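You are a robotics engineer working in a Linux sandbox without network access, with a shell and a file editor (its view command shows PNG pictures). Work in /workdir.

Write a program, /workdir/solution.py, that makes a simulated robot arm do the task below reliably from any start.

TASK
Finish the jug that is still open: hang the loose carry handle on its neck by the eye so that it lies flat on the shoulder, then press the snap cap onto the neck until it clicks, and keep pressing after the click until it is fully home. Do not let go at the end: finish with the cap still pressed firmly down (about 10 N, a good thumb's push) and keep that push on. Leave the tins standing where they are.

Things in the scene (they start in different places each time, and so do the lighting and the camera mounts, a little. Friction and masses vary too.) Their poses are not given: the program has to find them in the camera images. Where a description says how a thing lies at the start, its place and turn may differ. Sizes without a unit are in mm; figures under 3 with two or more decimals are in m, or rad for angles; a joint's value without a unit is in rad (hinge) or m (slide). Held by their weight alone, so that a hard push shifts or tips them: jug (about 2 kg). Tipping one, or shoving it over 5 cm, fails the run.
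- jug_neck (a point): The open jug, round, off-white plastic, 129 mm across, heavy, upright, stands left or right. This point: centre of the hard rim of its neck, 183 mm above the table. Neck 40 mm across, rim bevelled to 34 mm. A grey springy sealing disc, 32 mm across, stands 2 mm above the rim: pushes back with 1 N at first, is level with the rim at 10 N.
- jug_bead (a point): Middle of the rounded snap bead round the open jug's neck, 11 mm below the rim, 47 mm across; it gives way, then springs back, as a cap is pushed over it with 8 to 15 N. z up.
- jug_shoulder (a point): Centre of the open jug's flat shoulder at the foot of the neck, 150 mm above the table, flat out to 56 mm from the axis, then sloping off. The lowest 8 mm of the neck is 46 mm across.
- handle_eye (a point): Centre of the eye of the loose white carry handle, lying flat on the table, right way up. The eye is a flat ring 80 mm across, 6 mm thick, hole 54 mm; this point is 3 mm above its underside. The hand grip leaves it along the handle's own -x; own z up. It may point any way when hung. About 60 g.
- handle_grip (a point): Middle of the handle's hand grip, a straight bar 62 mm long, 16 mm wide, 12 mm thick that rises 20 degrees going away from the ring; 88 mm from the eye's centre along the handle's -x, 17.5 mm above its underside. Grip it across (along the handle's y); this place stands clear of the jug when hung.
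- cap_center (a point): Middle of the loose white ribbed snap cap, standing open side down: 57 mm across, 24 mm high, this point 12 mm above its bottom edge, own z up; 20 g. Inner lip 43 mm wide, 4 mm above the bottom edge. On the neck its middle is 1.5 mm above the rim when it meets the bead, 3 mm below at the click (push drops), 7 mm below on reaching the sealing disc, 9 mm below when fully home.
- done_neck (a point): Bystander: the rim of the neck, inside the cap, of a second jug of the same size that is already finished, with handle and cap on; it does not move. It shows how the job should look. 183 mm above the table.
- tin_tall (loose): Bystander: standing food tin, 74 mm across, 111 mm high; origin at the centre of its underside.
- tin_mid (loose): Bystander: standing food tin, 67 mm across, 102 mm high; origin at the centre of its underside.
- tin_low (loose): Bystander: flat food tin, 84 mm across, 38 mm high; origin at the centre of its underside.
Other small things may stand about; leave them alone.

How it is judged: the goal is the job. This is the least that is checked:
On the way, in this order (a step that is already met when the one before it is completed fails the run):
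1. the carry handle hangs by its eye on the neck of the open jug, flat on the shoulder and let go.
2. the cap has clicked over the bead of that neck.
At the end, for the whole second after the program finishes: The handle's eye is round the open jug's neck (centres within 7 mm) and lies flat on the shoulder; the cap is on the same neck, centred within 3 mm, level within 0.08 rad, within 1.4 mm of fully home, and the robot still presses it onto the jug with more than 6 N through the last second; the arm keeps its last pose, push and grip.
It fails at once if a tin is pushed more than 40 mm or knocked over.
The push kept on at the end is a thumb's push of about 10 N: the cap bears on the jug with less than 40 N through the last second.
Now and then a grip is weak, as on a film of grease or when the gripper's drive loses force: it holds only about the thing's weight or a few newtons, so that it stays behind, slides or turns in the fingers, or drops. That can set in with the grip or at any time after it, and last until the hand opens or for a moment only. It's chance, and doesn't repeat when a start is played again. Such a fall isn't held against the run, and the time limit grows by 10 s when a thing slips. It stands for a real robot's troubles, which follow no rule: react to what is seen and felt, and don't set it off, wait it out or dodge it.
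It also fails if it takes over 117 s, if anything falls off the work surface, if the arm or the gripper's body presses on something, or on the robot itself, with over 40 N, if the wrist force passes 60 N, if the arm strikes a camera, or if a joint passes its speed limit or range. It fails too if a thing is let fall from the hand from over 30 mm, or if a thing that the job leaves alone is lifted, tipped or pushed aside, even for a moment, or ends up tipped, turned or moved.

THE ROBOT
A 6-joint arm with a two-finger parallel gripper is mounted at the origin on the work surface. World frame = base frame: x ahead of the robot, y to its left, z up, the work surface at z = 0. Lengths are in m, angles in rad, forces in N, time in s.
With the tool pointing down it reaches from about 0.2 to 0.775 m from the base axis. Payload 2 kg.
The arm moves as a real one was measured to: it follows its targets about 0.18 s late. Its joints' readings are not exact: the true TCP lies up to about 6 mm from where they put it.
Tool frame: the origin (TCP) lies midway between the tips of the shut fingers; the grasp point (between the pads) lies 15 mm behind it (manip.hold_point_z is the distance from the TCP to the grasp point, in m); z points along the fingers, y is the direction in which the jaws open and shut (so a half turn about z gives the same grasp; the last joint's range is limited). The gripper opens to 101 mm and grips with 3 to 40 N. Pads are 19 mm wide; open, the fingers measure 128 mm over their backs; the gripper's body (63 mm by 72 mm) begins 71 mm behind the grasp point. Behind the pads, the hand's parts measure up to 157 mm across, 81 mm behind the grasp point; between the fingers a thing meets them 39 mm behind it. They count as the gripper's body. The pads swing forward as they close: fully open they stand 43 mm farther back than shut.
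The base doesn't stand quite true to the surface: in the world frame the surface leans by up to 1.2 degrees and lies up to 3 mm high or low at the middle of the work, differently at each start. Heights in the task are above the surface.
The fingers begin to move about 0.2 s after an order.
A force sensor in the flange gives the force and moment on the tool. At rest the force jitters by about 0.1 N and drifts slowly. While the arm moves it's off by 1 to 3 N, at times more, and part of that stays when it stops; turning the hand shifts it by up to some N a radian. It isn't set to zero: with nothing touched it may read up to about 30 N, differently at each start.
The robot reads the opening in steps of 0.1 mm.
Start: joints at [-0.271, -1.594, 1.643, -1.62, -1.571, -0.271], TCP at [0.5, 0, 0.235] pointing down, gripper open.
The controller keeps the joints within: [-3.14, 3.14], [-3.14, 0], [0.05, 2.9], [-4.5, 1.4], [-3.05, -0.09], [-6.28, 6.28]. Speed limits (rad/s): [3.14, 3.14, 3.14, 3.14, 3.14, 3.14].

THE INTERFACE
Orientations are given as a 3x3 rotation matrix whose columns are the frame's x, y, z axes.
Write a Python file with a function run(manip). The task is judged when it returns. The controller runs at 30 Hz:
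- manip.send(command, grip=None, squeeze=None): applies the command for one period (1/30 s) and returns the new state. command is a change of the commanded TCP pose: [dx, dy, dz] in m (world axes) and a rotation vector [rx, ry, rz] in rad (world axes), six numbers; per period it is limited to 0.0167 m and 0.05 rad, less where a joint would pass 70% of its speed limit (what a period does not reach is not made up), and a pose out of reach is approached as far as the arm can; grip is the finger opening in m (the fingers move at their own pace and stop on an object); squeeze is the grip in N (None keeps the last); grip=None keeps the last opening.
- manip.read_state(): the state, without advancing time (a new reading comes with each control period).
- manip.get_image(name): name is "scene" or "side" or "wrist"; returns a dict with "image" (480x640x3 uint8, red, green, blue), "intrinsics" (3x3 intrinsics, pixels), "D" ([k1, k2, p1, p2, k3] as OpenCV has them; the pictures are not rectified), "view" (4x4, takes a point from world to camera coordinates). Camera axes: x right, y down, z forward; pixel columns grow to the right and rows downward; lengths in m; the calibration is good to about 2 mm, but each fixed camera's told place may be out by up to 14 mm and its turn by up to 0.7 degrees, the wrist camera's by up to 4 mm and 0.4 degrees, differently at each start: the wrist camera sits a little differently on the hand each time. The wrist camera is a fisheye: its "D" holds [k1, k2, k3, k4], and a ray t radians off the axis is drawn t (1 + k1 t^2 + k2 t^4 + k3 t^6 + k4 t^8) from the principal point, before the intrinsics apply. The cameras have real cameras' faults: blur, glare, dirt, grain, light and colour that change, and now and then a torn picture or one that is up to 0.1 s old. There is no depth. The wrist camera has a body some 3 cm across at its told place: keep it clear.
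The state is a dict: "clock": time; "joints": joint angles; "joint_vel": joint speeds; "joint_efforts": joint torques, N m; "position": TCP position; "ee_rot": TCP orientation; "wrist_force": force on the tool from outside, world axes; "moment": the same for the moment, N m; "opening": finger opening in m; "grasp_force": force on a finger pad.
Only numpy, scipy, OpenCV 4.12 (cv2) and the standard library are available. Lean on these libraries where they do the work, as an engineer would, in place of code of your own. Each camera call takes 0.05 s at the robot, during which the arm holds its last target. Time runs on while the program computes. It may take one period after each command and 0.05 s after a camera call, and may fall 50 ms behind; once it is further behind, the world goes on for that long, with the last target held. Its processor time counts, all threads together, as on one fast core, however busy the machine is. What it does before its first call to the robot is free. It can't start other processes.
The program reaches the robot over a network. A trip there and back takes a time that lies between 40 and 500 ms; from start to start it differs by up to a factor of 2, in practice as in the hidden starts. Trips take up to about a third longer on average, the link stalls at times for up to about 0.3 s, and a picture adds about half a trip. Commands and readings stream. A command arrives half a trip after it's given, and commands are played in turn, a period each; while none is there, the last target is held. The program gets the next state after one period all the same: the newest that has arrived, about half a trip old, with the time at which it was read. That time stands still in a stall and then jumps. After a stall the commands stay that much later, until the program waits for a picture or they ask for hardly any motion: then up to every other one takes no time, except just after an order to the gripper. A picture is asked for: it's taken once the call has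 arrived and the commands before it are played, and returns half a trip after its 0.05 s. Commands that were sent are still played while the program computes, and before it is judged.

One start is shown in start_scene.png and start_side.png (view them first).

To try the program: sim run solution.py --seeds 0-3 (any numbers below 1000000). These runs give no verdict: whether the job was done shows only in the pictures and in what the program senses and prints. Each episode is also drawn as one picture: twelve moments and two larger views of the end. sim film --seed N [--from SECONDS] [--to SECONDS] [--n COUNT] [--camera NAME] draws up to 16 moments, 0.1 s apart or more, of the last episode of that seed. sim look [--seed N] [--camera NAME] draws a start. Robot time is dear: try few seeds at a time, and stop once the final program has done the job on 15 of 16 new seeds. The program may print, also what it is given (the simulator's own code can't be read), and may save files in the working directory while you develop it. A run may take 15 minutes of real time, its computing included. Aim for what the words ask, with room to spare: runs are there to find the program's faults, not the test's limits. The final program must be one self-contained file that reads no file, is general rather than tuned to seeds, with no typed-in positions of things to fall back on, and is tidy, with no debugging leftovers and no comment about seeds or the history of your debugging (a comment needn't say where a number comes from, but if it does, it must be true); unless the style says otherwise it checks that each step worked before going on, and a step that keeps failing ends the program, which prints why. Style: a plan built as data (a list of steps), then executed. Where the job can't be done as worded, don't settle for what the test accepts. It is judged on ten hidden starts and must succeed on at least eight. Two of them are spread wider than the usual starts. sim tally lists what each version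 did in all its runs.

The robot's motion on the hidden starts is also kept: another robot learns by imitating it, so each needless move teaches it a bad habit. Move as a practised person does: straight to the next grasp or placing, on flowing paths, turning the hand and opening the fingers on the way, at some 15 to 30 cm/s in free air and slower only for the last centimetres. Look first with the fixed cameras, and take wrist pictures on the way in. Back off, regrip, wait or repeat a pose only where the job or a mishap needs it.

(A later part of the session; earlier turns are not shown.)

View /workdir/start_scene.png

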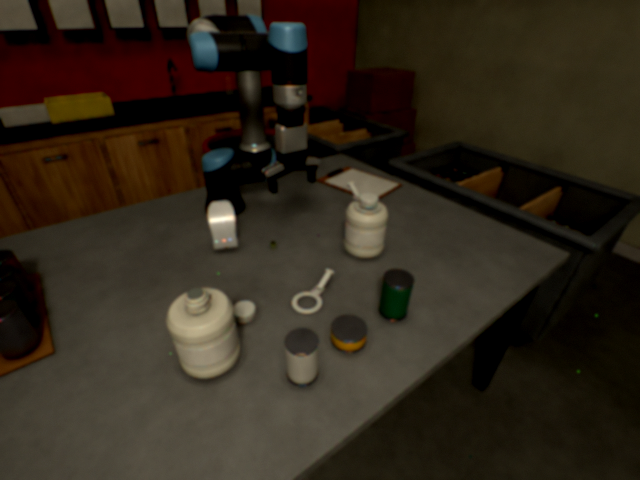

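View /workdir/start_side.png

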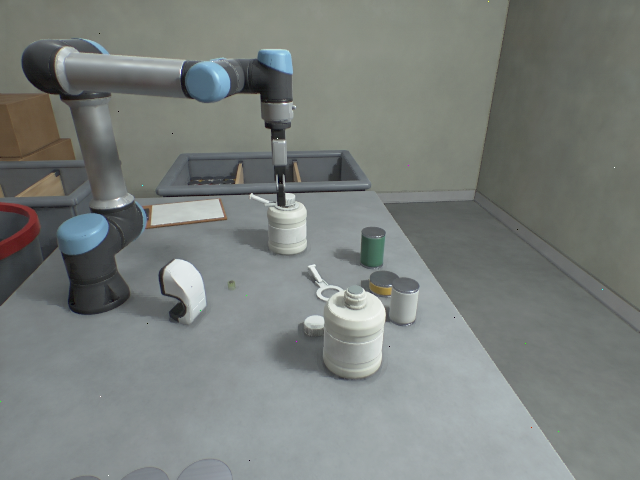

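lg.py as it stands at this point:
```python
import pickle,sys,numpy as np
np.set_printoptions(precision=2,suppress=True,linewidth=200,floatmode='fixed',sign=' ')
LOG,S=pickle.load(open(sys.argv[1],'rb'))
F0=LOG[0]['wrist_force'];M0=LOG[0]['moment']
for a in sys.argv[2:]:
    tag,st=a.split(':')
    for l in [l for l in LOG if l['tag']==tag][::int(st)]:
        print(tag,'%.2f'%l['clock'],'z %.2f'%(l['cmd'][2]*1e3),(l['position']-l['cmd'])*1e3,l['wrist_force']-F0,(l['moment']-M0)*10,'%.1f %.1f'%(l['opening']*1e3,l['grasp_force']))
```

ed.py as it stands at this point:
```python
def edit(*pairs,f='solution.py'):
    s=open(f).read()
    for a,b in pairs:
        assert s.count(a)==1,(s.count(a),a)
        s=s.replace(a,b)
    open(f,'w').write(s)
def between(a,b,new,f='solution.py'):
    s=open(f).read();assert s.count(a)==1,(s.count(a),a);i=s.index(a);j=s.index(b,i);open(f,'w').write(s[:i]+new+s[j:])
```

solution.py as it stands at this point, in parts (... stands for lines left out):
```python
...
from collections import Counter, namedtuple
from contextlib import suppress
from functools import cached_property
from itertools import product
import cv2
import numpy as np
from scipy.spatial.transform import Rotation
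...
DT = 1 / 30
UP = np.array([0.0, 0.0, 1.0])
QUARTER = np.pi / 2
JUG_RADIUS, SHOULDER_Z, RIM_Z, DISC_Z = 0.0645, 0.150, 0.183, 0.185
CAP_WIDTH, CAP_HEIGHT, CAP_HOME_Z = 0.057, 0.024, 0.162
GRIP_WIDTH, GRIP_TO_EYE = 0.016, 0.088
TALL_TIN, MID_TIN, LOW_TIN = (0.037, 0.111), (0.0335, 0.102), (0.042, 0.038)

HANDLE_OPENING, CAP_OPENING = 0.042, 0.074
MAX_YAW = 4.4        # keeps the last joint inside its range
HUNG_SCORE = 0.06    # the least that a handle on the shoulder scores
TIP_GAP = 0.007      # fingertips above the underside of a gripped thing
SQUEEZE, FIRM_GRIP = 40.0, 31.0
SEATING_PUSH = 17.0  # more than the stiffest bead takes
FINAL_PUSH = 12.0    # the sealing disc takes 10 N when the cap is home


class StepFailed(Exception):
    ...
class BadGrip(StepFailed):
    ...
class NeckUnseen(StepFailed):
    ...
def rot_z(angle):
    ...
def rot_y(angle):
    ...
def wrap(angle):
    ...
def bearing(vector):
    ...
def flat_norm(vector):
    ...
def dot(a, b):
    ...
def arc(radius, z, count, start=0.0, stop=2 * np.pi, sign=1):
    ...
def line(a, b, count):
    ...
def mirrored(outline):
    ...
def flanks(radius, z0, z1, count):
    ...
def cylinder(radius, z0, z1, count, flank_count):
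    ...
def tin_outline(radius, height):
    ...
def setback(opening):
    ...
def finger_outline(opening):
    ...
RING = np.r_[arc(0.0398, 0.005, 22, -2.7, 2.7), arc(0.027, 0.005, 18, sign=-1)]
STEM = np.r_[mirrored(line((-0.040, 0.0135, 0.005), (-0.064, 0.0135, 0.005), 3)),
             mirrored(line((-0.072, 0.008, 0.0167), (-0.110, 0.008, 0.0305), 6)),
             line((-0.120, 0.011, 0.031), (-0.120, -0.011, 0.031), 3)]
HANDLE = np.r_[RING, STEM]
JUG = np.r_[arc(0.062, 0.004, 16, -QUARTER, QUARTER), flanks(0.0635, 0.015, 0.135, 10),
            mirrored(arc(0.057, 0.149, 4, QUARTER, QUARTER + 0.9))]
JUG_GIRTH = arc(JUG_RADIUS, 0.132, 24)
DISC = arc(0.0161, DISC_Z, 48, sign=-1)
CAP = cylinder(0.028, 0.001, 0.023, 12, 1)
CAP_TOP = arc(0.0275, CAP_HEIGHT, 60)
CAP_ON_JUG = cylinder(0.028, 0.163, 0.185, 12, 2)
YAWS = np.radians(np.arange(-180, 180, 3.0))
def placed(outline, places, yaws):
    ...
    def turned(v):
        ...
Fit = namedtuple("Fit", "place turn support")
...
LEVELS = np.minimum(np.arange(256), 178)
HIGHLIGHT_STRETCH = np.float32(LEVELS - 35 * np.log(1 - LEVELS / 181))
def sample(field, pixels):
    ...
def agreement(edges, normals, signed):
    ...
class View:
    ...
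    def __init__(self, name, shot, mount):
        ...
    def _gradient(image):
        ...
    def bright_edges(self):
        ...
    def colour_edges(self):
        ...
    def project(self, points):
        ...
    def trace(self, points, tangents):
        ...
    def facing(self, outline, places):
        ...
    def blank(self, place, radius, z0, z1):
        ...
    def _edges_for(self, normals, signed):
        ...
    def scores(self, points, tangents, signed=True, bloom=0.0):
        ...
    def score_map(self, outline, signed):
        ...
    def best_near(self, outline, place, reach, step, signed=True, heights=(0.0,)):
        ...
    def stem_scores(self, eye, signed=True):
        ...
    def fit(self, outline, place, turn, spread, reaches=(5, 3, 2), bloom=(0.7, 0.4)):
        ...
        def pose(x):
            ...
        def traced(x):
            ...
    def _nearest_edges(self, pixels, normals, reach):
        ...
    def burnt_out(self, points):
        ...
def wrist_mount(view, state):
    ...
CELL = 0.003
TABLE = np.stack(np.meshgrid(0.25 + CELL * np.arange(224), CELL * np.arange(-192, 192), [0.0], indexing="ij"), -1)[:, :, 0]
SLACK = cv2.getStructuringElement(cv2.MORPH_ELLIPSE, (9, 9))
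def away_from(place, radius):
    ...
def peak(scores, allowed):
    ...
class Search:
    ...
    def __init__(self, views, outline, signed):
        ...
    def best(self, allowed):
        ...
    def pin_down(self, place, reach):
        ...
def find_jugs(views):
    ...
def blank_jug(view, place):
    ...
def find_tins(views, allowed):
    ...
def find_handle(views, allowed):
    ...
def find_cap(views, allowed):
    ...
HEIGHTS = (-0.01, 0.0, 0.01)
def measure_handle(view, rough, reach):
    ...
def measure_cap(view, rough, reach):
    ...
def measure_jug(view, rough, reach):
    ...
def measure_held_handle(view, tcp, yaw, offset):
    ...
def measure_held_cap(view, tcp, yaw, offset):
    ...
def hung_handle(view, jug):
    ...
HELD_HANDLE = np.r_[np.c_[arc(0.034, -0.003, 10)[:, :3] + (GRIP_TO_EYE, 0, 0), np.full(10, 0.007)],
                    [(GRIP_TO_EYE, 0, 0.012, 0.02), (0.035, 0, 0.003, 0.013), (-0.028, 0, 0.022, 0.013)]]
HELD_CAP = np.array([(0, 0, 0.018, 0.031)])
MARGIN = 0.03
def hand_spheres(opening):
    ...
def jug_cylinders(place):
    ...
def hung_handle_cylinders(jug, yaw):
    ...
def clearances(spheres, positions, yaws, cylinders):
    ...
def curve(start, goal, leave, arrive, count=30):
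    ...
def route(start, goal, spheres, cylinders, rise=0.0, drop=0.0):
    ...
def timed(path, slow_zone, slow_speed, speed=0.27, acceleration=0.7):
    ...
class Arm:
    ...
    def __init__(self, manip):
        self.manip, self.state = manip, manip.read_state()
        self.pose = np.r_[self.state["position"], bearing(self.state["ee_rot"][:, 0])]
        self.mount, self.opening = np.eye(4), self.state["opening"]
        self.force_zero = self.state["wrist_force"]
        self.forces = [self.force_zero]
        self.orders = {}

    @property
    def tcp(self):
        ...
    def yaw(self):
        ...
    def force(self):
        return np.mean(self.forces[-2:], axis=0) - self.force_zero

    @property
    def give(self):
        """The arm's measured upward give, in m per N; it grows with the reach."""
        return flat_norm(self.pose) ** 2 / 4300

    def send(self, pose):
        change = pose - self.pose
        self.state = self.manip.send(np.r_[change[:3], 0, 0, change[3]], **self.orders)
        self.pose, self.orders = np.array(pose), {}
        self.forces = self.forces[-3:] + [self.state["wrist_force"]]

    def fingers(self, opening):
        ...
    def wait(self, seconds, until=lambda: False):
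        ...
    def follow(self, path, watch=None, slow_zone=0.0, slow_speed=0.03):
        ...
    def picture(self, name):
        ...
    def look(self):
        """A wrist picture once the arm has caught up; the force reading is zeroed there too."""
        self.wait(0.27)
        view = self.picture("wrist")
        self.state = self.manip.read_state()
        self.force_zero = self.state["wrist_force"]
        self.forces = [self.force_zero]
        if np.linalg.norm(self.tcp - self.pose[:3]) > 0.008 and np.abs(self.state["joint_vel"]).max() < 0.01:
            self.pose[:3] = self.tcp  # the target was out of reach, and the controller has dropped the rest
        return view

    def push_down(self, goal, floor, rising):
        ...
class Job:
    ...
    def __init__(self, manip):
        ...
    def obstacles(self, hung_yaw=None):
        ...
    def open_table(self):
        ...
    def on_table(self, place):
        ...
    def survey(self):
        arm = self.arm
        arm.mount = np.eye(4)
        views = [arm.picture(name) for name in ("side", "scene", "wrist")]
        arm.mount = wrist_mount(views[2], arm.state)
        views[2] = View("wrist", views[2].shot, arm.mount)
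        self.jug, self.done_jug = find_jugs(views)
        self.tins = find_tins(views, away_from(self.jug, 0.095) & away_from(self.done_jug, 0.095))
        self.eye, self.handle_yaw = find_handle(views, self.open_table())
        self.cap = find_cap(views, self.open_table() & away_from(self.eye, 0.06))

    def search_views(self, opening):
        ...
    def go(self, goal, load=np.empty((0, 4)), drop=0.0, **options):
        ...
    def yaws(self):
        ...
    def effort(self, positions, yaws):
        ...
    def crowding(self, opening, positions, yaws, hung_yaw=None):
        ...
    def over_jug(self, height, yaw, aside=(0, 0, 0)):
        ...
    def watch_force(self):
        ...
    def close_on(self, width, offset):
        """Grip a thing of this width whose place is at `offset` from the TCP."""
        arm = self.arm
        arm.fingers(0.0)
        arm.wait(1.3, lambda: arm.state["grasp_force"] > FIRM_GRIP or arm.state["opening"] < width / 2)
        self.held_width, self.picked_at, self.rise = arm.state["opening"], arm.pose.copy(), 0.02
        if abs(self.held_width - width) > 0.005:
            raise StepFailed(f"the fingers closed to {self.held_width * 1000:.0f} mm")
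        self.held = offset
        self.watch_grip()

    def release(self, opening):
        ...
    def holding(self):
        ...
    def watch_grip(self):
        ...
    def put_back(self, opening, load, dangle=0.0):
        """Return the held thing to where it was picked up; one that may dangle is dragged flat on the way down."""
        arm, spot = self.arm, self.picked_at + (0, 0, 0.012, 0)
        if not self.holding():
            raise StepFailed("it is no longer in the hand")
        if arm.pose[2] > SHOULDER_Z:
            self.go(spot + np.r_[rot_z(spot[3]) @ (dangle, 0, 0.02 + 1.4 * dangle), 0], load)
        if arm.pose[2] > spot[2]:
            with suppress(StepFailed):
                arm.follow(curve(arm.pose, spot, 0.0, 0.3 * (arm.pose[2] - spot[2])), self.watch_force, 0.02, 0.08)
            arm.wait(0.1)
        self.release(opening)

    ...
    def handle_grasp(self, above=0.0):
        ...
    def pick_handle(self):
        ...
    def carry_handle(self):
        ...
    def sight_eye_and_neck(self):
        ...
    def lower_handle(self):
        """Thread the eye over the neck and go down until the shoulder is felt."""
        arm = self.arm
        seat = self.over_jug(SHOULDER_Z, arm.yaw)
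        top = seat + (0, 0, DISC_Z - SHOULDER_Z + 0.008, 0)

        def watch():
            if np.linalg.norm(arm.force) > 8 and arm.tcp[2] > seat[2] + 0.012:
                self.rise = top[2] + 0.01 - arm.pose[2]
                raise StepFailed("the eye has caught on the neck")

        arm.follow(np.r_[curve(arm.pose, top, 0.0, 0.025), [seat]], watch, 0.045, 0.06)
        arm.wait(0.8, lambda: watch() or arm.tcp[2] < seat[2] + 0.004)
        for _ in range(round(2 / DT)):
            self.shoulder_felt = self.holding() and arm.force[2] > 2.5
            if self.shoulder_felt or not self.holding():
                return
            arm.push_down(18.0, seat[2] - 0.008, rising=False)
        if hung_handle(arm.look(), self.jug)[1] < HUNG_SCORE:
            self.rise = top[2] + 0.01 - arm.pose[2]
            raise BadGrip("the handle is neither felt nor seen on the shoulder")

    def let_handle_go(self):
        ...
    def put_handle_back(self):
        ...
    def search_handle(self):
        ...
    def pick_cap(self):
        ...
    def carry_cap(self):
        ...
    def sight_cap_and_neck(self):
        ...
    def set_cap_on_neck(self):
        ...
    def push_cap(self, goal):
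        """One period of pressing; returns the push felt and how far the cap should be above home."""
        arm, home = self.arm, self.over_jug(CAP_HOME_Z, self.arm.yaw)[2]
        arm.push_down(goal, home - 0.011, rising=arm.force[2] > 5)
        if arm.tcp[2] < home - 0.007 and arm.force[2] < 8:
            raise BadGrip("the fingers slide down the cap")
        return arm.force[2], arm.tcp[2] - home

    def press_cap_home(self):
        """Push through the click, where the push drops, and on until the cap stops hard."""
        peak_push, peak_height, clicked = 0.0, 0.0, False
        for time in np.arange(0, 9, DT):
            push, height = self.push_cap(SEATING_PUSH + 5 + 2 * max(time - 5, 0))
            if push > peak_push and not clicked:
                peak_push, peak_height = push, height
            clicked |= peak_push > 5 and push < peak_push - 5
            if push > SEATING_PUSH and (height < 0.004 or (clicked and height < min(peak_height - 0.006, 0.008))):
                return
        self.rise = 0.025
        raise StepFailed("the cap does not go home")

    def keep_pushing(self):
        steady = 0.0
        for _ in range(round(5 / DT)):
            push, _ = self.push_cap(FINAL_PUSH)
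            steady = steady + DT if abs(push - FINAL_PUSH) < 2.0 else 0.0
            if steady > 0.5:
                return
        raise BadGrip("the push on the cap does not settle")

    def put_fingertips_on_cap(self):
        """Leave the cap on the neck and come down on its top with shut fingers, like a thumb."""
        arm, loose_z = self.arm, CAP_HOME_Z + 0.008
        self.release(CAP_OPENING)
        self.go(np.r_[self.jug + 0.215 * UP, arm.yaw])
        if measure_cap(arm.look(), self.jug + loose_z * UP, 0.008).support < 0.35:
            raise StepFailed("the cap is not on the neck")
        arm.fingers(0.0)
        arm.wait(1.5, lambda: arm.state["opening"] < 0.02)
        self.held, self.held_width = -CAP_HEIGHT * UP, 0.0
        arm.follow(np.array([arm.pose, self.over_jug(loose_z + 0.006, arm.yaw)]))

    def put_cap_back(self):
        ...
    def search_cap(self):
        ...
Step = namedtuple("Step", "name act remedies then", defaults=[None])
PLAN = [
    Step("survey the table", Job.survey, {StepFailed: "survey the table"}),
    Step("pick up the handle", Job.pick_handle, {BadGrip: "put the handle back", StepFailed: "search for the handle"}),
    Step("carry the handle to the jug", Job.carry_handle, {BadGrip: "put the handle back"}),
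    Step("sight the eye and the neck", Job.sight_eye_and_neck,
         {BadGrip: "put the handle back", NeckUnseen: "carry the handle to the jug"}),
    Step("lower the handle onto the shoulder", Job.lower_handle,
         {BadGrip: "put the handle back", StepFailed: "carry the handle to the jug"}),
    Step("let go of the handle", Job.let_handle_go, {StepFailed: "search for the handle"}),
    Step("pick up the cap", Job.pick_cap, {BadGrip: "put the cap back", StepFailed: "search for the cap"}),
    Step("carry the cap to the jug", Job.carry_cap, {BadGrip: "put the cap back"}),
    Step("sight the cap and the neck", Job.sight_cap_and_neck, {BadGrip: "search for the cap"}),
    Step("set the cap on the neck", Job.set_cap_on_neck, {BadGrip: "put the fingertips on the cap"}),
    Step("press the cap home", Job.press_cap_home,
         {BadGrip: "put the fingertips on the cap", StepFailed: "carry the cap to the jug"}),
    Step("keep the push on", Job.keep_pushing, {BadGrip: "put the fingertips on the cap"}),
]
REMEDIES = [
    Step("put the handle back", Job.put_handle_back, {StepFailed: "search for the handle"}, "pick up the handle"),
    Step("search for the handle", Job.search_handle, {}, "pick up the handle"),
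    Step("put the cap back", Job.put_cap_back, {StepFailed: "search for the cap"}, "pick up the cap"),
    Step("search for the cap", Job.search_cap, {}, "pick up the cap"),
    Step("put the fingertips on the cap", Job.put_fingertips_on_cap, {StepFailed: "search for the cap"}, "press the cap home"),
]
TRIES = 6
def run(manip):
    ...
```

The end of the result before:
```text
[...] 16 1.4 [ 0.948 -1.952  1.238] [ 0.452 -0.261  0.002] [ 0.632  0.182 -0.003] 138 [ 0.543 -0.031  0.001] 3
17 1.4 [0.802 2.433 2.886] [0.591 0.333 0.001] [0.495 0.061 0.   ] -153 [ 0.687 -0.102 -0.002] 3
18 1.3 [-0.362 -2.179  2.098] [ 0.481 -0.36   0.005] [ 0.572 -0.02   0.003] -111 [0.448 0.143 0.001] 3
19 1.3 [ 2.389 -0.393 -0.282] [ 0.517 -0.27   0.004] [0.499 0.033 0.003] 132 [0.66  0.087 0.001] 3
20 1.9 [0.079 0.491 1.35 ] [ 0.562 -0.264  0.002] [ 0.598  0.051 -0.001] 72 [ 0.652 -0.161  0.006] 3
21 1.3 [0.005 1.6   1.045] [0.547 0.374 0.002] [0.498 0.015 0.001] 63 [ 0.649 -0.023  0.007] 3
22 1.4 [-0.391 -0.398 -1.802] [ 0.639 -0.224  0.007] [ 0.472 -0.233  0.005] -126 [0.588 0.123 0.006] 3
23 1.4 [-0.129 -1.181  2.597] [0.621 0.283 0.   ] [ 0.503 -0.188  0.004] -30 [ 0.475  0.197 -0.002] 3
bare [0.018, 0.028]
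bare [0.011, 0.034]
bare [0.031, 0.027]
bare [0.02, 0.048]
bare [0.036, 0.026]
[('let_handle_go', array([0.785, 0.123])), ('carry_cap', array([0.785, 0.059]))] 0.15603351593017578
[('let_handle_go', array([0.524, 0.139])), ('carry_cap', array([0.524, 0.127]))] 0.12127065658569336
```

```bash
cd /workdir; sed -i 's/HUNG_SCORE = 0.06 /HUNG_SCORE = 0.07 /' solution.py; cat > go.sh <<'E'
cd /workdir; cat solution.py devtail.py > dev.py; sim run dev.py --seeds $1 | sed 's/peaks (forces smoothed over 0.04 s; joint_speed as a share of its limit)://; /printed:/d; s/measure_//' 
E
bash go.sh 0,3,5,9
```

```text
seed 0: ran (26.87 s, 1.01 s of it while the program computed)
   {'wrist_N': 23.83, 'joint_speed': 0.35}
    0.0 pick_handle
        #3 handle [0.5223 0.1953 0.0086] d [ 5.2 -5.6  8.5] pitch 0.00 sup 0.79
        #4 held_handle [0.4419 0.2849 0.2183] d [87.9 -0.4 -7.2] pitch 0.00 sup 0.46
        #4 jug [0.4583 0.3557 0.0048] d [ 4.5 -8.8  1.2] pitch 0.00 sup 0.75
        #5 hung 0.12 dyaw 0.05 felt True seat err 0.9
    11.1 pick_cap
        #6 cap [0.4598 0.0269 0.0107] d [ 2.8 -3.1  2. ] pitch -0.00 sup 0.88
        #7 jug [0.459  0.3554 0.0062] d [ 0.7 -0.3  1.4] pitch 0.00 sup 0.96
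        #7 held_cap [0.5002 0.316  0.2097] d [ 0.1 -0.5 -2.1] pitch 0.00 sup 0.45
    18.9 press_cap_home
    Done: the cap is home and held down with 11 N.
      after: Fz 10.3..10.7 lat 0.8 tcp-jug [ -0.9   0.1 169. ] held [ 0.0001 -0.0005 -0.0021] log 83006
seed 3: ran (39.84 s, 1.03 s of it while the program computed)
   {'wrist_N': 25.33, 'joint_speed': 0.32}
    0.0 pick_handle
        #3 handle [ 0.4514  0.1773 -0.0031] d [-0.6 -0.   0.1] pitch 0.00 sup 0.87
        #4 held_handle [ 0.4573 -0.194   0.2129] d [89.5 -0.4 -6.4] pitch -0.00 sup 0.49
        #4 jug [ 0.5285 -0.2193 -0.0004] d [-6.9 -4.5  2.3] pitch -0.00 sup 1.00
        #5 hung 0.14 dyaw -0.01 felt True seat err -3.3
    11.4 pick_cap
        #6 cap [ 0.6391  0.0118 -0.0007] d [-0.8 -0.6  1. ] pitch 0.00 sup 0.92
        #7 jug [ 0.53   -0.2198 -0.002 ] d [ 1.6 -0.4 -1.7] pitch 0.00 sup 0.77
        #7 held_cap [ 0.5644 -0.2647  0.2097] d [0.1 0.  3.1] pitch 0.00 sup 0.75
    19.5 press_cap_home
    Could not keep the push on: the push on the cap does not settle. Next: put the fingertips on the cap.
    29.1 put_fingertips_on_cap
        #8 cap [ 0.5307 -0.2179  0.165 ] d [ 0.6  1.8 -3. ] pitch 0.00 sup 0.83
    32.0 press_cap_home
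    Done: the cap is home and held down with 10 N.
      after: Fz 10.3..10.6 lat 0.2 tcp-jug [  0.1  -0.1 186.5] held [-0.    -0.    -0.024] log 75491
seed 5: ran (30.29 s, 1.01 s of it while the program computed)
   {'wrist_N': 24.8, 'joint_speed': 0.41}
    0.0 pick_handle
        #3 handle [0.6154 0.0119 0.0026] d [ 0.7 -0.4 -0.1] pitch 0.00 sup 0.84
        #4 held_handle [ 0.4243 -0.248   0.2167] d [86.7 -0.3 -6. ] pitch 0.03 sup 0.52
        #4 jug [ 0.4863 -0.2989 -0.0008] d [-2.9 -2.5 -1.5] pitch -0.00 sup 1.00
        #5 hung 0.15 dyaw -0.01 felt True seat err -2.7
    12.3 pick_cap
        #6 cap [ 0.5443 -0.1165  0.0016] d [0.5 0.1 0.6] pitch 0.00 sup 0.88
        #7 jug [ 0.4863 -0.2992 -0.0014] d [ 0.  -0.3 -0.7] pitch -0.00 sup 0.98
        #7 held_cap [ 0.4866 -0.2403  0.2093] d [-0.1 -0.5  3.1] pitch 0.00 sup 0.78
    19.9 press_cap_home
    Done: the cap is home and held down with 10 N.
      after: Fz 9.9..10.2 lat 1.7 tcp-jug [  0.2  -0.5 159.9] held [-0.0001 -0.0005  0.0031] log 36984
seed 9: ran (28.15 s, 1.56 s of it while the program computed)
   {'wrist_N': 25.59, 'joint_speed': 0.44}
    0.0 pick_handle
        #3 handle [ 0.4167 -0.128   0.0057] d [-1.3  1.8  1.9] pitch 0.00 sup 0.82
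        #4 held_handle [ 0.5956 -0.1712  0.2186] d [87.9  0.6 -7.4] pitch 0.00 sup 0.57
        #4 jug [ 0.6699 -0.2111  0.005 ] d [3.4 0.3 0.8] pitch -0.00 sup 1.00
        #5 hung 0.08 dyaw 0.00 felt True seat err -1.6
    12.1 pick_cap
        #6 cap [0.4777 0.017  0.0056] d [3.7 1.2 0. ] pitch -0.00 sup 0.98
        #7 jug [ 0.6707 -0.2115  0.0044] d [ 0.7 -0.4 -0.5] pitch 0.00 sup 1.00
        #7 held_cap [ 0.6167 -0.2355  0.2121] d [0.  0.8 0.2] pitch 0.00 sup 0.55
    20.1 press_cap_home
    Done: the cap is home and held down with 11 N.
      after: Fz 11.0..11.3 lat 1.4 tcp-jug [  0.7  -0.3 161.5] held [0.     0.0008 0.0002] log 83447
seed 0 drawn, picture: /workdir/pics/film_37_0.png
seed 3 drawn, picture: /workdir/pics/film_37_3.png
seed 5 drawn, picture: /workdir/pics/film_37_5.png
seed 9 drawn, picture: /workdir/pics/film_37_9.png
4 run
```

```bash
cd /workdir; python3 lg.py data/ex_75491.pkl press_cap_home:6 keep_pushing:9 | cut -c10- | head -48;  python3 lg.py data/ex_36984.pkl lower_handle:5 let_handle_go:4 press_cap_home:6 keep_pushing:9 | cut -c10-
```

View /workdir/pics/film_37_3.png

```text
_home 19.52 z 175.92 [ 0.73 -0.89  8.71] [-1.55 -0.55 -0.50] [ 0.28  0.63 -0.58] 55.9 41.3
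_home 19.72 z 175.92 [ 0.08 -0.12  2.21] [-1.67  0.11 -0.17] [ 0.18  0.56 -0.48] 55.9 41.3
_home 19.92 z 173.79 [-0.01  0.01  2.39] [-1.87 -0.00  0.08] [ 0.15  0.34 -0.65] 55.9 41.3
_home 20.12 z 172.97 [ 0.00 -0.02  2.32] [-1.94 -0.22 -0.35] [ 0.01  0.47 -0.55] 55.9 41.3
_home 20.32 z 171.42 [-0.04 -0.03  2.34] [-2.37  0.04 -0.38] [ 0.02  0.44 -0.57] 55.9 41.3
_home 20.52 z 170.28 [-0.01 -0.00  2.33] [-2.18 -0.09 -0.13] [ 0.20  0.64 -0.42] 55.9 41.3
_home 20.72 z 168.89 [-0.02  0.00  2.35] [-2.44 -0.21 -0.13] [-0.05  0.62 -0.60] 55.9 41.3
_home 20.92 z 167.67 [-0.00 -0.01  2.37] [-1.79  0.07  0.07] [ 0.12  0.50 -0.59] 55.9 41.3
_home 21.12 z 166.35 [-0.01 -0.00  2.36] [-1.89 -0.02 -0.13] [ 0.21  0.52 -0.59] 55.9 41.3
_home 21.32 z 165.09 [-0.02 -0.00  2.36] [-1.88  0.00 -0.14] [ 0.03  0.50 -0.41] 55.9 41.3
_home 21.52 z 163.80 [-0.01 -0.02  2.33] [-1.46  0.17 -0.04] [-0.01  0.36 -0.62] 55.9 41.3
_home 21.72 z 162.88 [ 0.16 -0.14  2.36] [-2.28  0.09  6.18] [ 1.43  2.31 -0.39] 55.9 41.8
_home 21.92 z 162.43 [ 0.32 -0.24  2.07] [-3.36  0.71 10.94] [ 3.58  5.70 -0.41] 55.9 42.2
_home 22.12 z 161.90 [ 0.38 -0.30  2.02] [-3.57  0.82 11.98] [ 4.29  6.31 -0.53] 55.9 42.3
_home 22.32 z 161.42 [ 0.44 -0.27  1.99] [-3.46  1.15 11.91] [ 4.24  5.71 -0.57] 55.9 42.4
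_home 22.52 z 160.81 [ 0.43 -0.27  1.97] [-2.94  0.91 10.54] [ 3.82  4.32 -0.38] 55.9 42.2
_home 22.72 z 159.99 [ 0.35 -0.20  2.07] [-1.95  0.52  7.49] [ 2.29  1.18 -0.58] 55.9 42.0
_home 22.92 z 158.83 [ 0.24 -0.08  2.18] [-0.51  0.14  1.82] [ 0.13 -3.70 -0.69] 55.9 41.5
_home 23.12 z 157.24 [ 0.11  0.01  2.43] [ 1.20 -0.65 -4.41] [-2.47 -8.10 -0.51] 55.9 42.6
_home 23.32 z 155.71 [-0.00  0.05  2.54] [ 1.35 -0.58 -3.64] [-1.71 -7.31 -0.49] 55.9 42.9
_home 23.52 z 154.58 [ 0.01 -0.04  2.45] [-1.49  0.26  1.85] [ 1.23  0.50 -0.64] 55.9 43.4
_home 23.72 z 153.78 [ 0.14 -0.14  2.22] [-2.82  1.01  6.24] [ 2.77  4.14 -0.69] 55.9 43.8
_home 23.92 z 153.11 [ 0.26 -0.17  2.14] [-3.74  1.68 10.38] [ 4.65  6.86 -0.53] 55.9 44.2
_home 32.08 z 197.97 [ 0.03 -0.07 12.17] [-2.09 -0.29 -0.32] [ 0.23  0.56 -0.43] -0.0 0.0
_home 32.28 z 197.97 [-0.04 -0.00  3.18] [-1.75  0.17 -0.23] [ 0.26  0.44 -0.67] -0.0 0.0
_home 32.48 z 196.17 [-0.03 -0.03  2.22] [-1.99 -0.40 -0.16] [ 0.05  0.45 -0.52] -0.0 0.0
_home 32.68 z 195.24 [ 0.01 -0.03  2.44] [-1.69 -0.24  0.62] [ 0.03  0.50 -0.48] -0.0 0.0
_home 32.88 z 193.82 [-0.01 -0.01  2.26] [-1.90 -0.27 -0.03] [ 0.05  0.56 -0.78] -0.0 0.0
_home 33.08 z 192.64 [-0.01 -0.03  2.37] [-1.74  0.16  0.60] [ 0.20  0.38 -0.52] -0.0 0.0
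_home 33.28 z 191.33 [-0.02 -0.02  2.29] [-1.68  0.08  0.18] [ 0.12  0.33 -0.50] -0.0 0.0
_home 33.48 z 190.10 [-0.00 -0.01  2.36] [-2.24 -0.31  0.06] [ 0.04  0.49 -0.60] -0.0 0.0
_home 33.68 z 188.81 [-0.01 -0.02  2.33] [-1.90  0.27 -0.31] [ 0.12  0.60 -0.60] -0.0 0.0
_home 33.88 z 187.56 [-0.02 -0.01  2.35] [-2.01  0.25 -0.16] [ 0.14  0.54 -0.54] -0.0 0.0
_home 34.08 z 186.30 [-0.01 -0.02  2.34] [-1.51 -0.15 -0.09] [ 0.03  0.53 -0.45] -0.0 0.0
_home 34.28 z 185.02 [ 0.00  0.01  2.33] [-1.68  0.09  0.01] [ 0.17  0.73 -0.52] -0.0 0.0
_home 34.48 z 183.86 [ 0.03 -0.04  2.37] [-2.17  0.79  2.82] [ 1.75  1.75 -0.64] -0.0 1.3
_home 34.68 z 183.08 [ 0.15 -0.08  2.19] [-3.03  1.06  6.36] [ 3.19  3.73 -0.35] -0.0 3.2
_home 34.88 z 182.41 [ 0.25 -0.10  2.12] [-3.29  1.43  9.44] [ 4.43  5.08 -0.44] -0.0 4.7
_home 35.08 z 182.35 [ 0.39 -0.20  1.96] [-6.40  3.17 17.79] [10.78 13.85 -0.35] 0.0 8.9
ing 24.08 z 153.48 [ 0.38 -0.24  1.60] [-6.81  3.69 18.94] [11.17 17.94 -0.55] 55.9 44.9
ing 24.38 z 154.68 [ 0.69 -0.40  0.38] [-7.05  3.72 19.09] [11.01 17.82 -0.43] 55.9 45.0
ing 24.68 z 154.32 [ 0.65 -0.41  1.11] [-1.00 -0.30  8.63] [-0.75 -1.43 -0.44] 55.9 44.0
ing 24.98 z 154.29 [ 0.61 -0.42  1.01] [-0.29 -0.59  8.80] [-1.85 -3.74 -0.63] 55.9 44.0
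ing 25.28 z 154.27 [ 0.61 -0.44  1.04] [-0.34 -0.47  8.98] [-1.95 -3.89 -0.61] 55.9 44.0
ing 25.58 z 154.25 [ 0.61 -0.44  1.00] [-0.31 -0.51  9.14] [-1.73 -3.79 -0.61] 55.9 44.1
ing 25.88 z 154.22 [ 0.61 -0.43  1.01] [-0.33 -0.50  9.56] [-1.67 -3.47 -0.51] 55.9 44.1
ing 26.18 z 154.20 [ 0.61 -0.45  1.03] [-0.30 -0.44  9.57] [-1.44 -3.38 -0.54] 55.9 44.1
ing 26.48 z 154.21 [ 0.62 -0.44  1.02] [-0.32 -0.46  9.53] [-1.55 -3.28 -0.53] 55.9 44.1
dle 9.40 z 222.79 [-0.13  0.11 -0.07] [ 4.21 -3.66 -0.55] [ -0.51  -0.68 -11.89] 14.5 35.5
dle 9.57 z 222.67 [-5.64  4.61  0.06] [ 4.10 -3.51 -0.38] [ -0.76  -0.68 -11.82] 14.5 35.5
dle 9.73 z 220.91 [-25.04  20.52   1.81] [ 4.14 -3.60 -0.32] [ -0.27  -0.60 -11.65] 14.5 35.5
dle 9.90 z 213.04 [-48.27  39.60   9.68] [ 2.81 -2.77 -0.53] [  0.04   0.55 -11.93] 14.5 35.5
dle 10.07 z 198.99 [-44.87  36.87  22.95] [ 2.78 -3.82  0.33] [ -0.07   0.75 -11.84] 14.5 35.5
dle 10.23 z 188.53 [-21.96  18.02  28.37] [ 4.29 -4.53 -0.66] [ -1.09  -0.61 -11.79] 14.5 35.5
dle 10.40 z 178.53 [-5.69  4.58 26.95] [ 3.28 -4.42 -0.55] [ -1.48  -1.32 -11.88] 14.5 35.5
dle 10.57 z 168.53 [-1.07  0.83 25.30] [ 3.40 -4.25 -0.15] [ -1.00  -0.60 -12.04] 14.5 35.5
dle 10.73 z 158.82 [-0.19  0.13 24.73] [ 4.09 -3.83  0.18] [ -0.97  -0.71 -12.06] 14.5 35.5
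dle 10.90 z 155.29 [-0.03  0.01 18.24] [ 2.86 -4.25 -0.25] [ -1.13  -0.47 -12.09] 14.5 35.5
dle 11.07 z 155.29 [-0.03 -0.00  8.39] [ 4.41 -3.64 -0.25] [ -0.85  -0.68 -12.05] 14.5 35.5
dle 11.23 z 155.29 [-0.05  0.06  1.92] [ 4.10 -4.36 -0.83] [ -1.02  -0.73 -11.86] 14.5 35.5
dle 11.40 z 153.59 [-0.05  0.04  1.94] [ 3.90 -3.87 -0.86] [ -0.81  -0.37 -11.95] 14.5 35.5
dle 11.57 z 152.95 [-0.03  0.03  2.29] [ 3.93 -4.02 -0.61] [ -0.79  -0.49 -11.91] 14.5 35.5
dle 11.73 z 152.36 [ 0.01  0.03  1.91] [ 3.96 -3.94  0.64] [ -0.82  -0.30 -12.10] 14.5 35.6
e_go 11.83 z 151.96 [ 0.08  0.01  1.88] [ 2.67 -2.50  5.38] [  3.06   3.43 -12.56] 14.5 36.2
e_go 11.97 z 151.96 [ 0.19  0.02  1.67] [ 2.24 -1.74  8.20] [  5.67   5.58 -12.86] 14.5 36.6
e_go 12.10 z 151.96 [ 0.28  0.04  1.37] [ 2.15 -0.43 11.41] [  8.92   7.45 -13.05] 14.5 37.0
e_go 12.23 z 151.96 [ 0.36  0.07  1.17] [  1.87   0.14  13.39] [ 10.72   8.94 -13.26] 14.5 37.2
_home 19.89 z 176.48 [-0.01  2.11 10.94] [ 3.56 -4.03 -0.68] [ -1.77   0.18 -12.15] 55.7 41.3
_home 20.09 z 176.48 [-0.03  0.24  3.52] [ 3.17 -4.67 -0.12] [ -1.06   0.07 -12.00] 55.7 41.3
_home 20.29 z 174.84 [-0.04  0.03  2.12] [ 3.43 -4.17 -0.18] [ -1.18  -0.06 -12.19] 55.7 41.3
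_home 20.49 z 173.84 [-0.02 -0.02  2.62] [ 3.72 -4.27  0.24] [ -1.34  -0.06 -12.09] 55.7 41.3
_home 20.69 z 172.80 [-0.02 -0.01  2.20] [ 3.71 -4.86 -0.20] [ -1.33  -0.24 -12.00] 55.7 41.3
_home 20.89 z 171.45 [-0.02 -0.00  2.49] [ 3.59 -4.42  0.31] [ -1.41  -0.32 -12.12] 55.7 41.3
_home 21.09 z 170.54 [-0.01 -0.00  2.31] [ 3.85 -4.55  0.30] [ -1.31  -0.26 -12.21] 55.7 41.3
_home 21.29 z 169.22 [-0.03  0.01  2.38] [ 4.26 -4.53  0.43] [ -1.44  -0.39 -12.14] 55.7 41.3
_home 21.49 z 168.18 [-0.01 -0.01  2.37] [ 3.75 -4.25  0.42] [ -1.12  -0.50 -11.90] 55.7 41.3
_home 21.69 z 167.00 [-0.03  0.01  2.35] [ 3.53 -3.94  1.62] [  0.20   1.15 -11.91] 55.7 41.3
_home 21.89 z 166.28 [-0.01 -0.02  2.29] [ 1.88 -2.43  6.26] [  4.65   7.11 -11.96] 55.7 41.7
_home 22.09 z 165.72 [ 0.04 -0.06  2.03] [ 0.85 -1.43 10.22] [  8.64  11.43 -11.92] 55.7 42.2
_home 22.29 z 165.15 [ 0.11 -0.15  1.99] [-0.06 -0.66 11.26] [  9.74  13.02 -11.82] 55.7 42.2
_home 22.49 z 164.54 [ 0.16 -0.15  1.98] [-0.20 -1.02 11.23] [  9.67  13.09 -11.87] 55.7 42.2
_home 22.69 z 163.74 [ 0.14 -0.12  2.05] [ 0.46 -1.34  7.95] [  8.12  10.24 -11.80] 55.7 42.0
_home 22.89 z 162.73 [ 0.09 -0.03  2.15] [ 1.74 -2.11  3.31] [  4.79   6.42 -11.83] 55.7 41.6
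_home 23.09 z 161.26 [-0.09  0.16  2.31] [ 3.40 -3.66 -3.14] [  0.90   1.20 -11.91] 55.6 42.2
_home 23.29 z 159.67 [-0.19  0.26  2.60] [ 3.49 -3.72 -5.30] [ -0.35  -1.00 -12.03] 55.6 43.1
_home 23.49 z 158.47 [-0.14  0.18  2.53] [ 3.41 -3.62 -1.78] [  0.50   0.09 -11.99] 55.6 43.3
_home 23.69 z 157.60 [ 0.05 -0.05  2.39] [ 2.95 -4.04  3.36] [  0.05   1.42 -11.96] 55.6 43.7
_home 23.89 z 156.90 [ 0.15 -0.16  2.20] [ 2.47 -3.53  7.30] [  1.74   3.00 -12.20] 55.6 44.1
_home 24.09 z 156.33 [ 0.23 -0.26  2.14] [ 2.13 -3.36 10.42] [  3.17   5.10 -12.09] 55.6 44.3
ing 24.29 z 156.73 [ 0.38 -0.32  1.58] [-0.49 -1.16 19.05] [ 10.70  13.84 -12.26] 55.6 45.1
ing 24.59 z 157.90 [ 0.64 -0.52  0.35] [-1.46 -0.53 22.27] [ 13.41  16.68 -12.05] 55.6 45.5
ing 24.89 z 157.51 [ 0.58 -0.45  1.07] [ 4.38 -4.50  9.09] [ -0.76  -1.41 -12.16] 55.6 44.3
ing 25.19 z 157.53 [ 0.56 -0.45  1.03] [ 5.23 -5.14  9.22] [ -2.50  -4.17 -12.32] 55.6 44.3
ing 25.49 z 157.48 [ 0.53 -0.47  1.07] [ 5.27 -5.07  9.18] [ -2.19  -4.19 -12.42] 55.6 44.3
ing 25.79 z 157.43 [ 0.53 -0.42  1.00] [ 5.11 -5.04  9.72] [ -1.74  -3.48 -12.22] 55.6 44.3
ing 26.09 z 157.44 [ 0.56 -0.45  1.02] [ 4.70 -4.85  9.95] [ -1.61  -3.17 -12.22] 55.6 44.3
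ing 26.39 z 157.44 [ 0.54 -0.46  1.02] [ 4.87 -4.85 10.12] [ -1.42  -3.00 -12.38] 55.6 44.4
ing 26.69 z 157.44 [ 0.54 -0.44  0.98] [ 4.89 -4.84  9.80] [ -1.41  -3.10 -12.30] 55.6 44.4
ing 26.99 z 157.45 [ 0.54 -0.45  1.00] [ 4.89 -4.76  9.95] [ -1.21  -3.08 -12.22] 55.6 44.4
```

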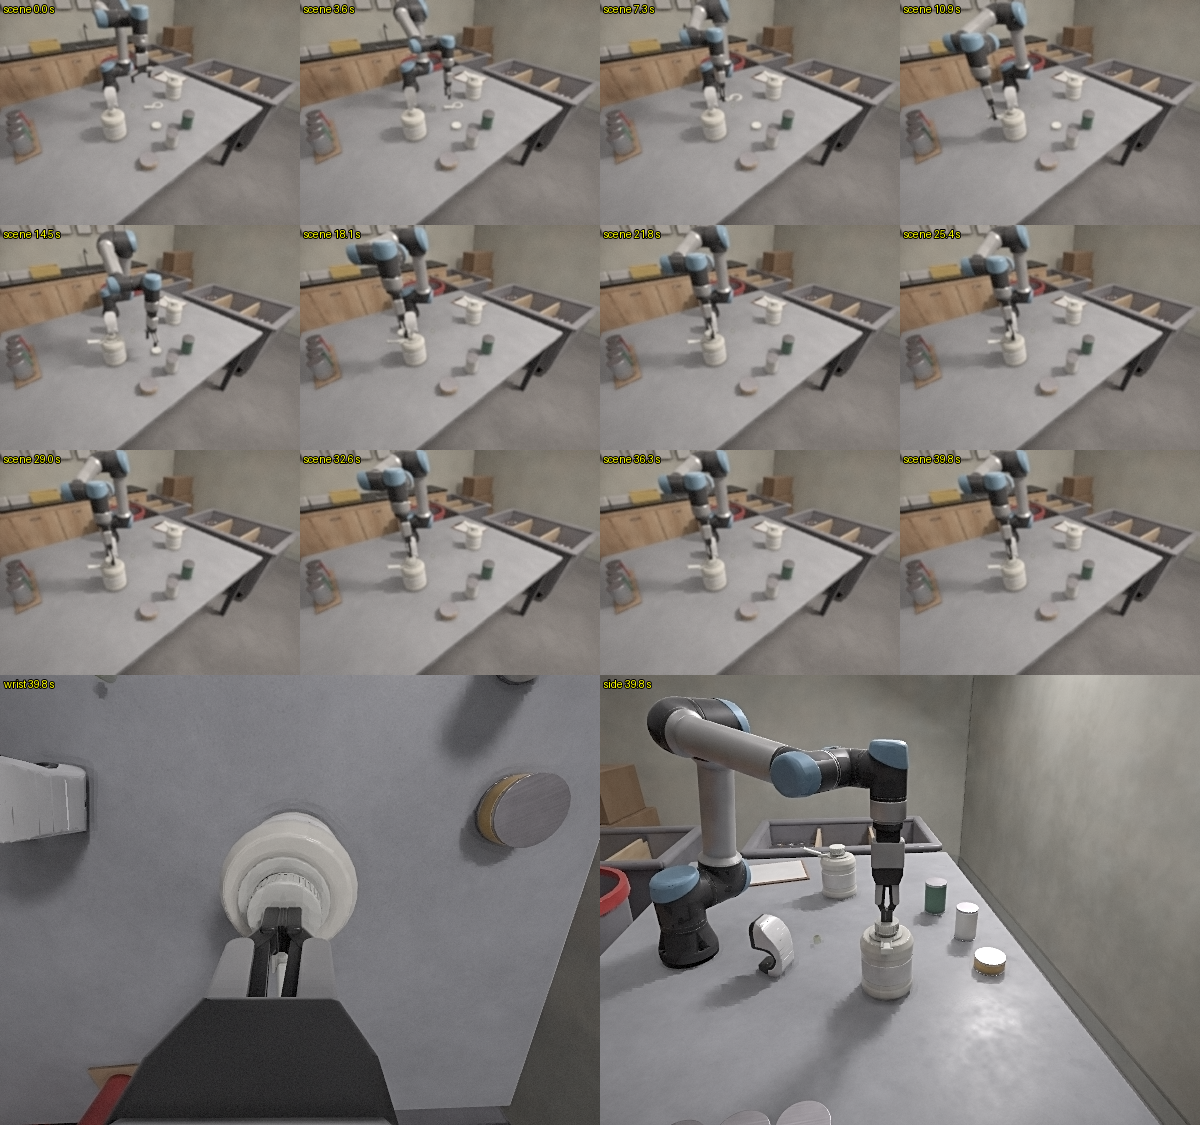

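```bash
cd /workdir; python3 - <<'E'
from ed import *
between("    def press_cap_home(self):","    def put_fingertips_on_cap",'''    def press_cap_home(self):
        """Push through the click, where the push drops, and on, more gently, until the cap stops hard."""
        peak_push, peak_height, clicked, height = 0.0, 0.0, False, np.inf
        for _ in range(round(8 / DT)):
            push, height = self.push_cap(SEATING_PUSH + (5 if height < 0.003 else 12))
            if push > peak_push and not clicked:
                peak_push, peak_height = push, height
            clicked |= peak_push > 5 and push < peak_push - 5
            if push > SEATING_PUSH and (height < 0.004 or (clicked and height < min(peak_height - 0.006, 0.008))):
                return
        self.rise = 0.025
        raise StepFailed("the cap does not go home")

    def keep_pushing(self):
        """Ease off to the final push, trimming the goal until the felt push is steady there."""
        goal, steady = FINAL_PUSH + 1.5, 0.0
        for _ in range(round(6 / DT)):
            lack = FINAL_PUSH - self.push_cap(goal)[0]
            goal += DT * np.clip(lack, -1.0, 2.0)
            steady = steady + DT if -2.5 < lack < 1.2 else 0.0
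            if steady > 0.6:
                return
        raise BadGrip("the push on the cap does not settle")

''')
edit(("0.0, 0.025), [seat]], watch","0.0, 0.025), [seat - (0, 0, 0.001, 0)]], watch"),
("""        arm = self.arm
        self.release(HANDLE_OPENING)
        if arm.state["grasp_force"]""","""        arm = self.arm
        arm.send(arm.pose + (0, 0, 0.001, 0))
        self.release(HANDLE_OPENING)
        if arm.state["grasp_force"]"""),
("""0.02 + 1.4 * dangle), 0], load)
""","""0.02 + 1.4 * dangle), 0], load)
            arm.wait(0.4)
            arm.zero_force()
"""),
("""        self.force_zero = self.state["wrist_force"]
        self.forces = [self.force_zero]
        if np""","""        self.zero_force()
        if np"""),
("""        self.force_zero = self.state["wrist_force"]
        self.forces = [self.force_zero]
        self.orders = {}
""","""        self.orders = {}
        self.zero_force()
"""),
("    def send(self, pose):","""    def zero_force(self):
        self.force_zero = self.state["wrist_force"]
        self.forces = [self.force_zero]

    def send(self, pose):"""),
("np.mean(self.forces[-2:], axis=0)","np.mean(self.forces, axis=0)"),
("self.forces[-3:] + [self.state[\"wrist_force\"]]","[self.forces[-1], self.state[\"wrist_force\"]]"))
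E
bash go.sh 10-17 | grep -v drawn
```

```text
seed 10: ran (27.49 s, 1.14 s of it while the program computed)
   {'wrist_N': 23.76, 'joint_speed': 0.3}
    0.0 pick_handle
        #3 handle [ 0.4878 -0.1677  0.005 ] d [-1.5 -2.9 -3.4] pitch -0.00 sup 0.85
        #4 held_handle [0.5467 0.1172 0.2205] d [87.5 -0.  -7.1] pitch 0.02 sup 0.51
        #4 jug [0.5595 0.1885 0.0094] d [-1.2 -8.5  3.7] pitch 0.00 sup 0.98
        #5 hung 0.10 dyaw 0.00 felt True seat err -2.4
    10.9 pick_cap
        #6 cap [0.6916 0.1661 0.0087] d [  6.1 -30.6  -0.5] pitch 0.00 sup 0.98
        #7 jug [0.5606 0.1887 0.0098] d [1.1 0.2 0.4] pitch 0.00 sup 1.00
        #7 held_cap [0.5219 0.1446 0.2168] d [-0.   0.2  0.3] pitch 0.00 sup 0.75
    18.9 press_cap_home
    Done: the cap is home and held down with 12 N.
      after: Fz 11.9..12.2 lat 0.9 tcp-jug [  0.4   0.3 159.8] held [-0.      0.0002  0.0003] log 53489
seed 11: ran (24.88 s, 1.53 s of it while the program computed)
   {'wrist_N': 24.4, 'joint_speed': 0.36}
    0.0 pick_handle
        #3 handle [ 0.4156 -0.1023 -0.0005] d [ 0.1  2.5 -2.4] pitch 0.00 sup 0.89
        #4 held_handle [0.556  0.1387 0.2188] d [87.  -0.3 -7.4] pitch -0.00 sup 0.57
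        #4 jug [ 0.5911  0.2197 -0.0005] d [ 2.6  6.6 -4.9] pitch -0.00 sup 0.96
        #5 hung 0.12 dyaw 0.02 felt True seat err -0.4
    10.9 pick_cap
        #6 cap [ 0.5087  0.0387 -0.0003] d [1.5 1.  0.2] pitch -0.00 sup 0.93
        #7 jug [ 0.5917  0.2199 -0.0004] d [0.6 0.1 0.2] pitch 0.00 sup 1.00
        #7 held_cap [0.5341 0.2069 0.2079] d [-0.1 -0.4  1.4] pitch -0.00 sup 0.52
    18.0 press_cap_home
    Done: the cap is home and held down with 12 N.
      after: Fz 11.8..12.3 lat 0.7 tcp-jug [  0.6   0.4 160.1] held [-0.0001 -0.0004  0.0014] log 125052
seed 12: ran (26.67 s, 1.8 s of it while the program computed)
   {'wrist_N': 25.25, 'joint_speed': 0.39}
    0.0 pick_handle
        #3 handle [ 0.5876 -0.0284  0.0042] d [-7.4 -0.6  4.9] pitch -0.00 sup 0.82
        #4 held_handle [ 0.5644 -0.1799  0.2174] d [88.6 -0.4 -5.9] pitch -0.09 sup 0.49
        #4 jug [ 0.6165 -0.2451  0.0137] d [-0.2 -2.8 12.3] pitch -0.00 sup 0.98
        #5 hung 0.10 dyaw -0.02 felt True seat err -5.4
    12.0 pick_cap
        #6 cap [ 0.5069 -0.1707  0.0084] d [-0.   1.3 -1.1] pitch 0.00 sup 0.92
        #7 jug [ 0.6171 -0.2467  0.0078] d [ 0.6 -1.6 -5.9] pitch -0.00 sup 0.75
        #7 held_cap [ 0.6278 -0.3019  0.2197] d [ 0.   0.1 -1. ] pitch 0.00 sup 0.78
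    19.9 press_cap_home
    Done: the cap is home and held down with 12 N.
      after: Fz 12.0..12.2 lat 0.2 tcp-jug [  0.2  -0.1 163.4] held [ 0.      0.0001 -0.001 ] log 64857
seed 13: ran (35.48 s, 0.87 s of it while the program computed)
   {'wrist_N': 26.0, 'joint_speed': 0.42}
    0.0 pick_handle
        #3 handle [ 0.4897 -0.0044  0.0047] d [-0.3  0.4  1.7] pitch -0.00 sup 0.85
    Could not carry the handle to the jug: the grip is weak. Next: put the handle back.
    6.7 put_handle_back
    7.3 pick_handle
        #4 handle [ 0.4896 -0.0044  0.0051] d [-0.1 -0.1  0.4] pitch -0.00 sup 0.84
        #5 held_handle [ 0.515  -0.2738  0.2187] d [87.6 -0.9 -7.8] pitch 0.01 sup 0.56
        #5 jug [ 0.5264 -0.3575  0.0036] d [ 0.2 -2.6 -1. ] pitch 0.00 sup 0.98
        #6 hung 0.08 dyaw -0.15 felt True seat err -1.0
    15.5 pick_cap
        #7 cap [ 0.5586 -0.1658  0.0045] d [-3.2  1.9  0.2] pitch 0.00 sup 1.00
    Could not carry the cap to the jug: the grip is weak. Next: put the cap back.
    20.0 put_cap_back
    20.5 pick_cap
        #8 cap [ 0.5581 -0.1643  0.0051] d [-0.5  1.4  0.7] pitch 0.00 sup 0.98
        #9 jug [ 0.5259 -0.3574  0.004 ] d [-0.5  0.1  0.5] pitch 0.00 sup 1.00
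        #9 held_cap [ 0.5687 -0.3165  0.2123] d [-0.1 -1.1  1.7] pitch -0.00 sup 0.70
    27.1 press_cap_home
    Done: the cap is home and held down with 13 N.
      after: Fz 12.1..12.9 lat 1.5 tcp-jug [ -0.   -0.8 160.4] held [-0.0001 -0.0011  0.0017] log 39728
seed 14: ran (27.2 s, 1.19 s of it while the program computed)
   {'wrist_N': 27.63, 'joint_speed': 0.43}
    0.0 pick_handle
        #3 handle [0.4826 0.1139 0.0021] d [ 3.3 -1.   3.7] pitch 0.00 sup 0.87
        #4 held_handle [ 0.7083 -0.2114  0.2175] d [87.5 -0.4 -6.3] pitch -0.07 sup 0.56
        #4 jug [ 0.6324 -0.2346  0.0062] d [ 1.1 -0.   4.3] pitch 0.00 sup 1.00
        #5 hung 0.15 dyaw -0.01 felt True seat err 0.2
    11.9 pick_cap
        #6 cap [ 0.6726 -0.1101  0.0054] d [-0.7 -0.7  0.5] pitch 0.00 sup 0.97
        #7 jug [ 0.6319 -0.2344  0.005 ] d [-0.5  0.2 -1.2] pitch 0.00 sup 1.00
        #7 held_cap [ 0.6457 -0.1777  0.2169] d [-0.   0.5  3.7] pitch -0.00 sup 0.53
    19.6 press_cap_home
    Done: the cap is home and held down with 13 N.
      after: Fz 12.1..12.9 lat 1.7 tcp-jug [ -0.2  -0.4 160.5] held [-0.      0.0005  0.0037] log 103281
seed 15: ran (27.64 s, 0.97 s of it while the program computed)
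   {'wrist_N': 25.79, 'joint_speed': 0.41}
    0.0 pick_handle
        #3 handle [ 0.4646 -0.1845 -0.0019] d [-1.4 -1.2 -0.3] pitch -0.00 sup 0.82
        #4 held_handle [0.5246 0.2046 0.2148] d [88.1  0.3 -7.8] pitch 0.00 sup 0.61
        #4 jug [0.5255 0.2885 0.0051] d [-0.8  2.6  4.3] pitch -0.00 sup 1.00
        #5 hung 0.12 dyaw -0.03 felt True seat err -0.3
    12.1 pick_cap
        #6 cap [0.6986 0.1078 0.0039] d [ 3.5 -3.6  1.3] pitch 0.00 sup 0.93
        #7 jug [0.5264 0.2891 0.0055] d [0.9 0.6 0.4] pitch -0.00 sup 1.00
        #7 held_cap [0.5729 0.3223 0.2145] d [0.1 0.5 2.4] pitch 0.00 sup 0.60
    20.2 press_cap_home
    Done: the cap is home and held down with 12 N.
      after: Fz 11.9..12.1 lat 0.7 tcp-jug [ -0.2   0.3 162.1] held [0.0001 0.0005 0.0024] log 36951
seed 16: ran (28.64 s, 0.89 s of it while the program computed)
   {'wrist_N': 23.72, 'joint_speed': 0.34}
    0.0 pick_handle
        #3 handle [0.6328 0.1778 0.0046] d [ 0.5 -4.3  7.2] pitch -0.00 sup 0.79
        #4 held_handle [ 0.4901 -0.1885  0.217 ] d [88.2 -0.4 -7. ] pitch 0.03 sup 0.67
        #4 jug [ 0.4488 -0.2606  0.0131] d [-3.5  0.1 11. ] pitch 0.00 sup 0.96
        #5 hung 0.08 dyaw -0.05 felt True seat err -5.5
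    12.1 pick_cap
        #6 cap [ 0.5417 -0.0289  0.0083] d [-0.9  2.1 -0.4] pitch 0.00 sup 0.98
        #7 jug [ 0.4473 -0.2605  0.0132] d [-1.5  0.1  0.1] pitch 0.00 sup 1.00
        #7 held_cap [ 0.5064 -0.253   0.2207] d [-0.  -0.1  0.5] pitch 0.00 sup 0.78
    19.6 press_cap_home
    Done: the cap is home and held down with 12 N.
      after: Fz 11.7..12.1 lat 0.4 tcp-jug [ -0.1  -0.8 157. ] held [-0.     -0.0001  0.0005] log 91501
seed 17: ran (32.05 s, 1.07 s of it while the program computed)
   {'wrist_N': 31.24, 'joint_speed': 0.44}
    0.0 pick_handle
        #3 handle [0.497  0.06   0.0046] d [ 1.8 -1.   4.6] pitch 0.00 sup 0.79
        #4 held_handle [0.5315 0.2775 0.2168] d [88.3  0.3 -6.4] pitch -0.00 sup 0.41
        #4 jug [0.5929 0.3218 0.0118] d [  1.2 -10.5  10.5] pitch 0.00 sup 1.00
        #5 hung 0.13 dyaw 0.00 felt True seat err -3.0
    12.2 pick_cap
        #6 cap [ 0.6915 -0.1115  0.0046] d [ 5.  -9.1  0.2] pitch -0.00 sup 0.85
    Could not carry the cap to the jug: the grip is weak. Next: put the cap back.
    17.3 put_cap_back
    17.8 pick_cap
        #7 cap [ 0.6906 -0.1107  0.0044] d [-0.9  0.8  0.1] pitch -0.00 sup 0.95
        #8 jug [0.5941 0.3225 0.01  ] d [ 1.2  0.7 -1.8] pitch 0.00 sup 0.98
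        #8 held_cap [0.6109 0.275  0.2214] d [-0.  -0.1  2.6] pitch -0.00 sup 0.70
    24.8 press_cap_home
    Done: the cap is home and held down with 12 N.
      after: Fz 12.2..12.5 lat 1.6 tcp-jug [  0.1   0.1 165.4] held [-0.     -0.0001  0.0026] log 209861
8 run
```

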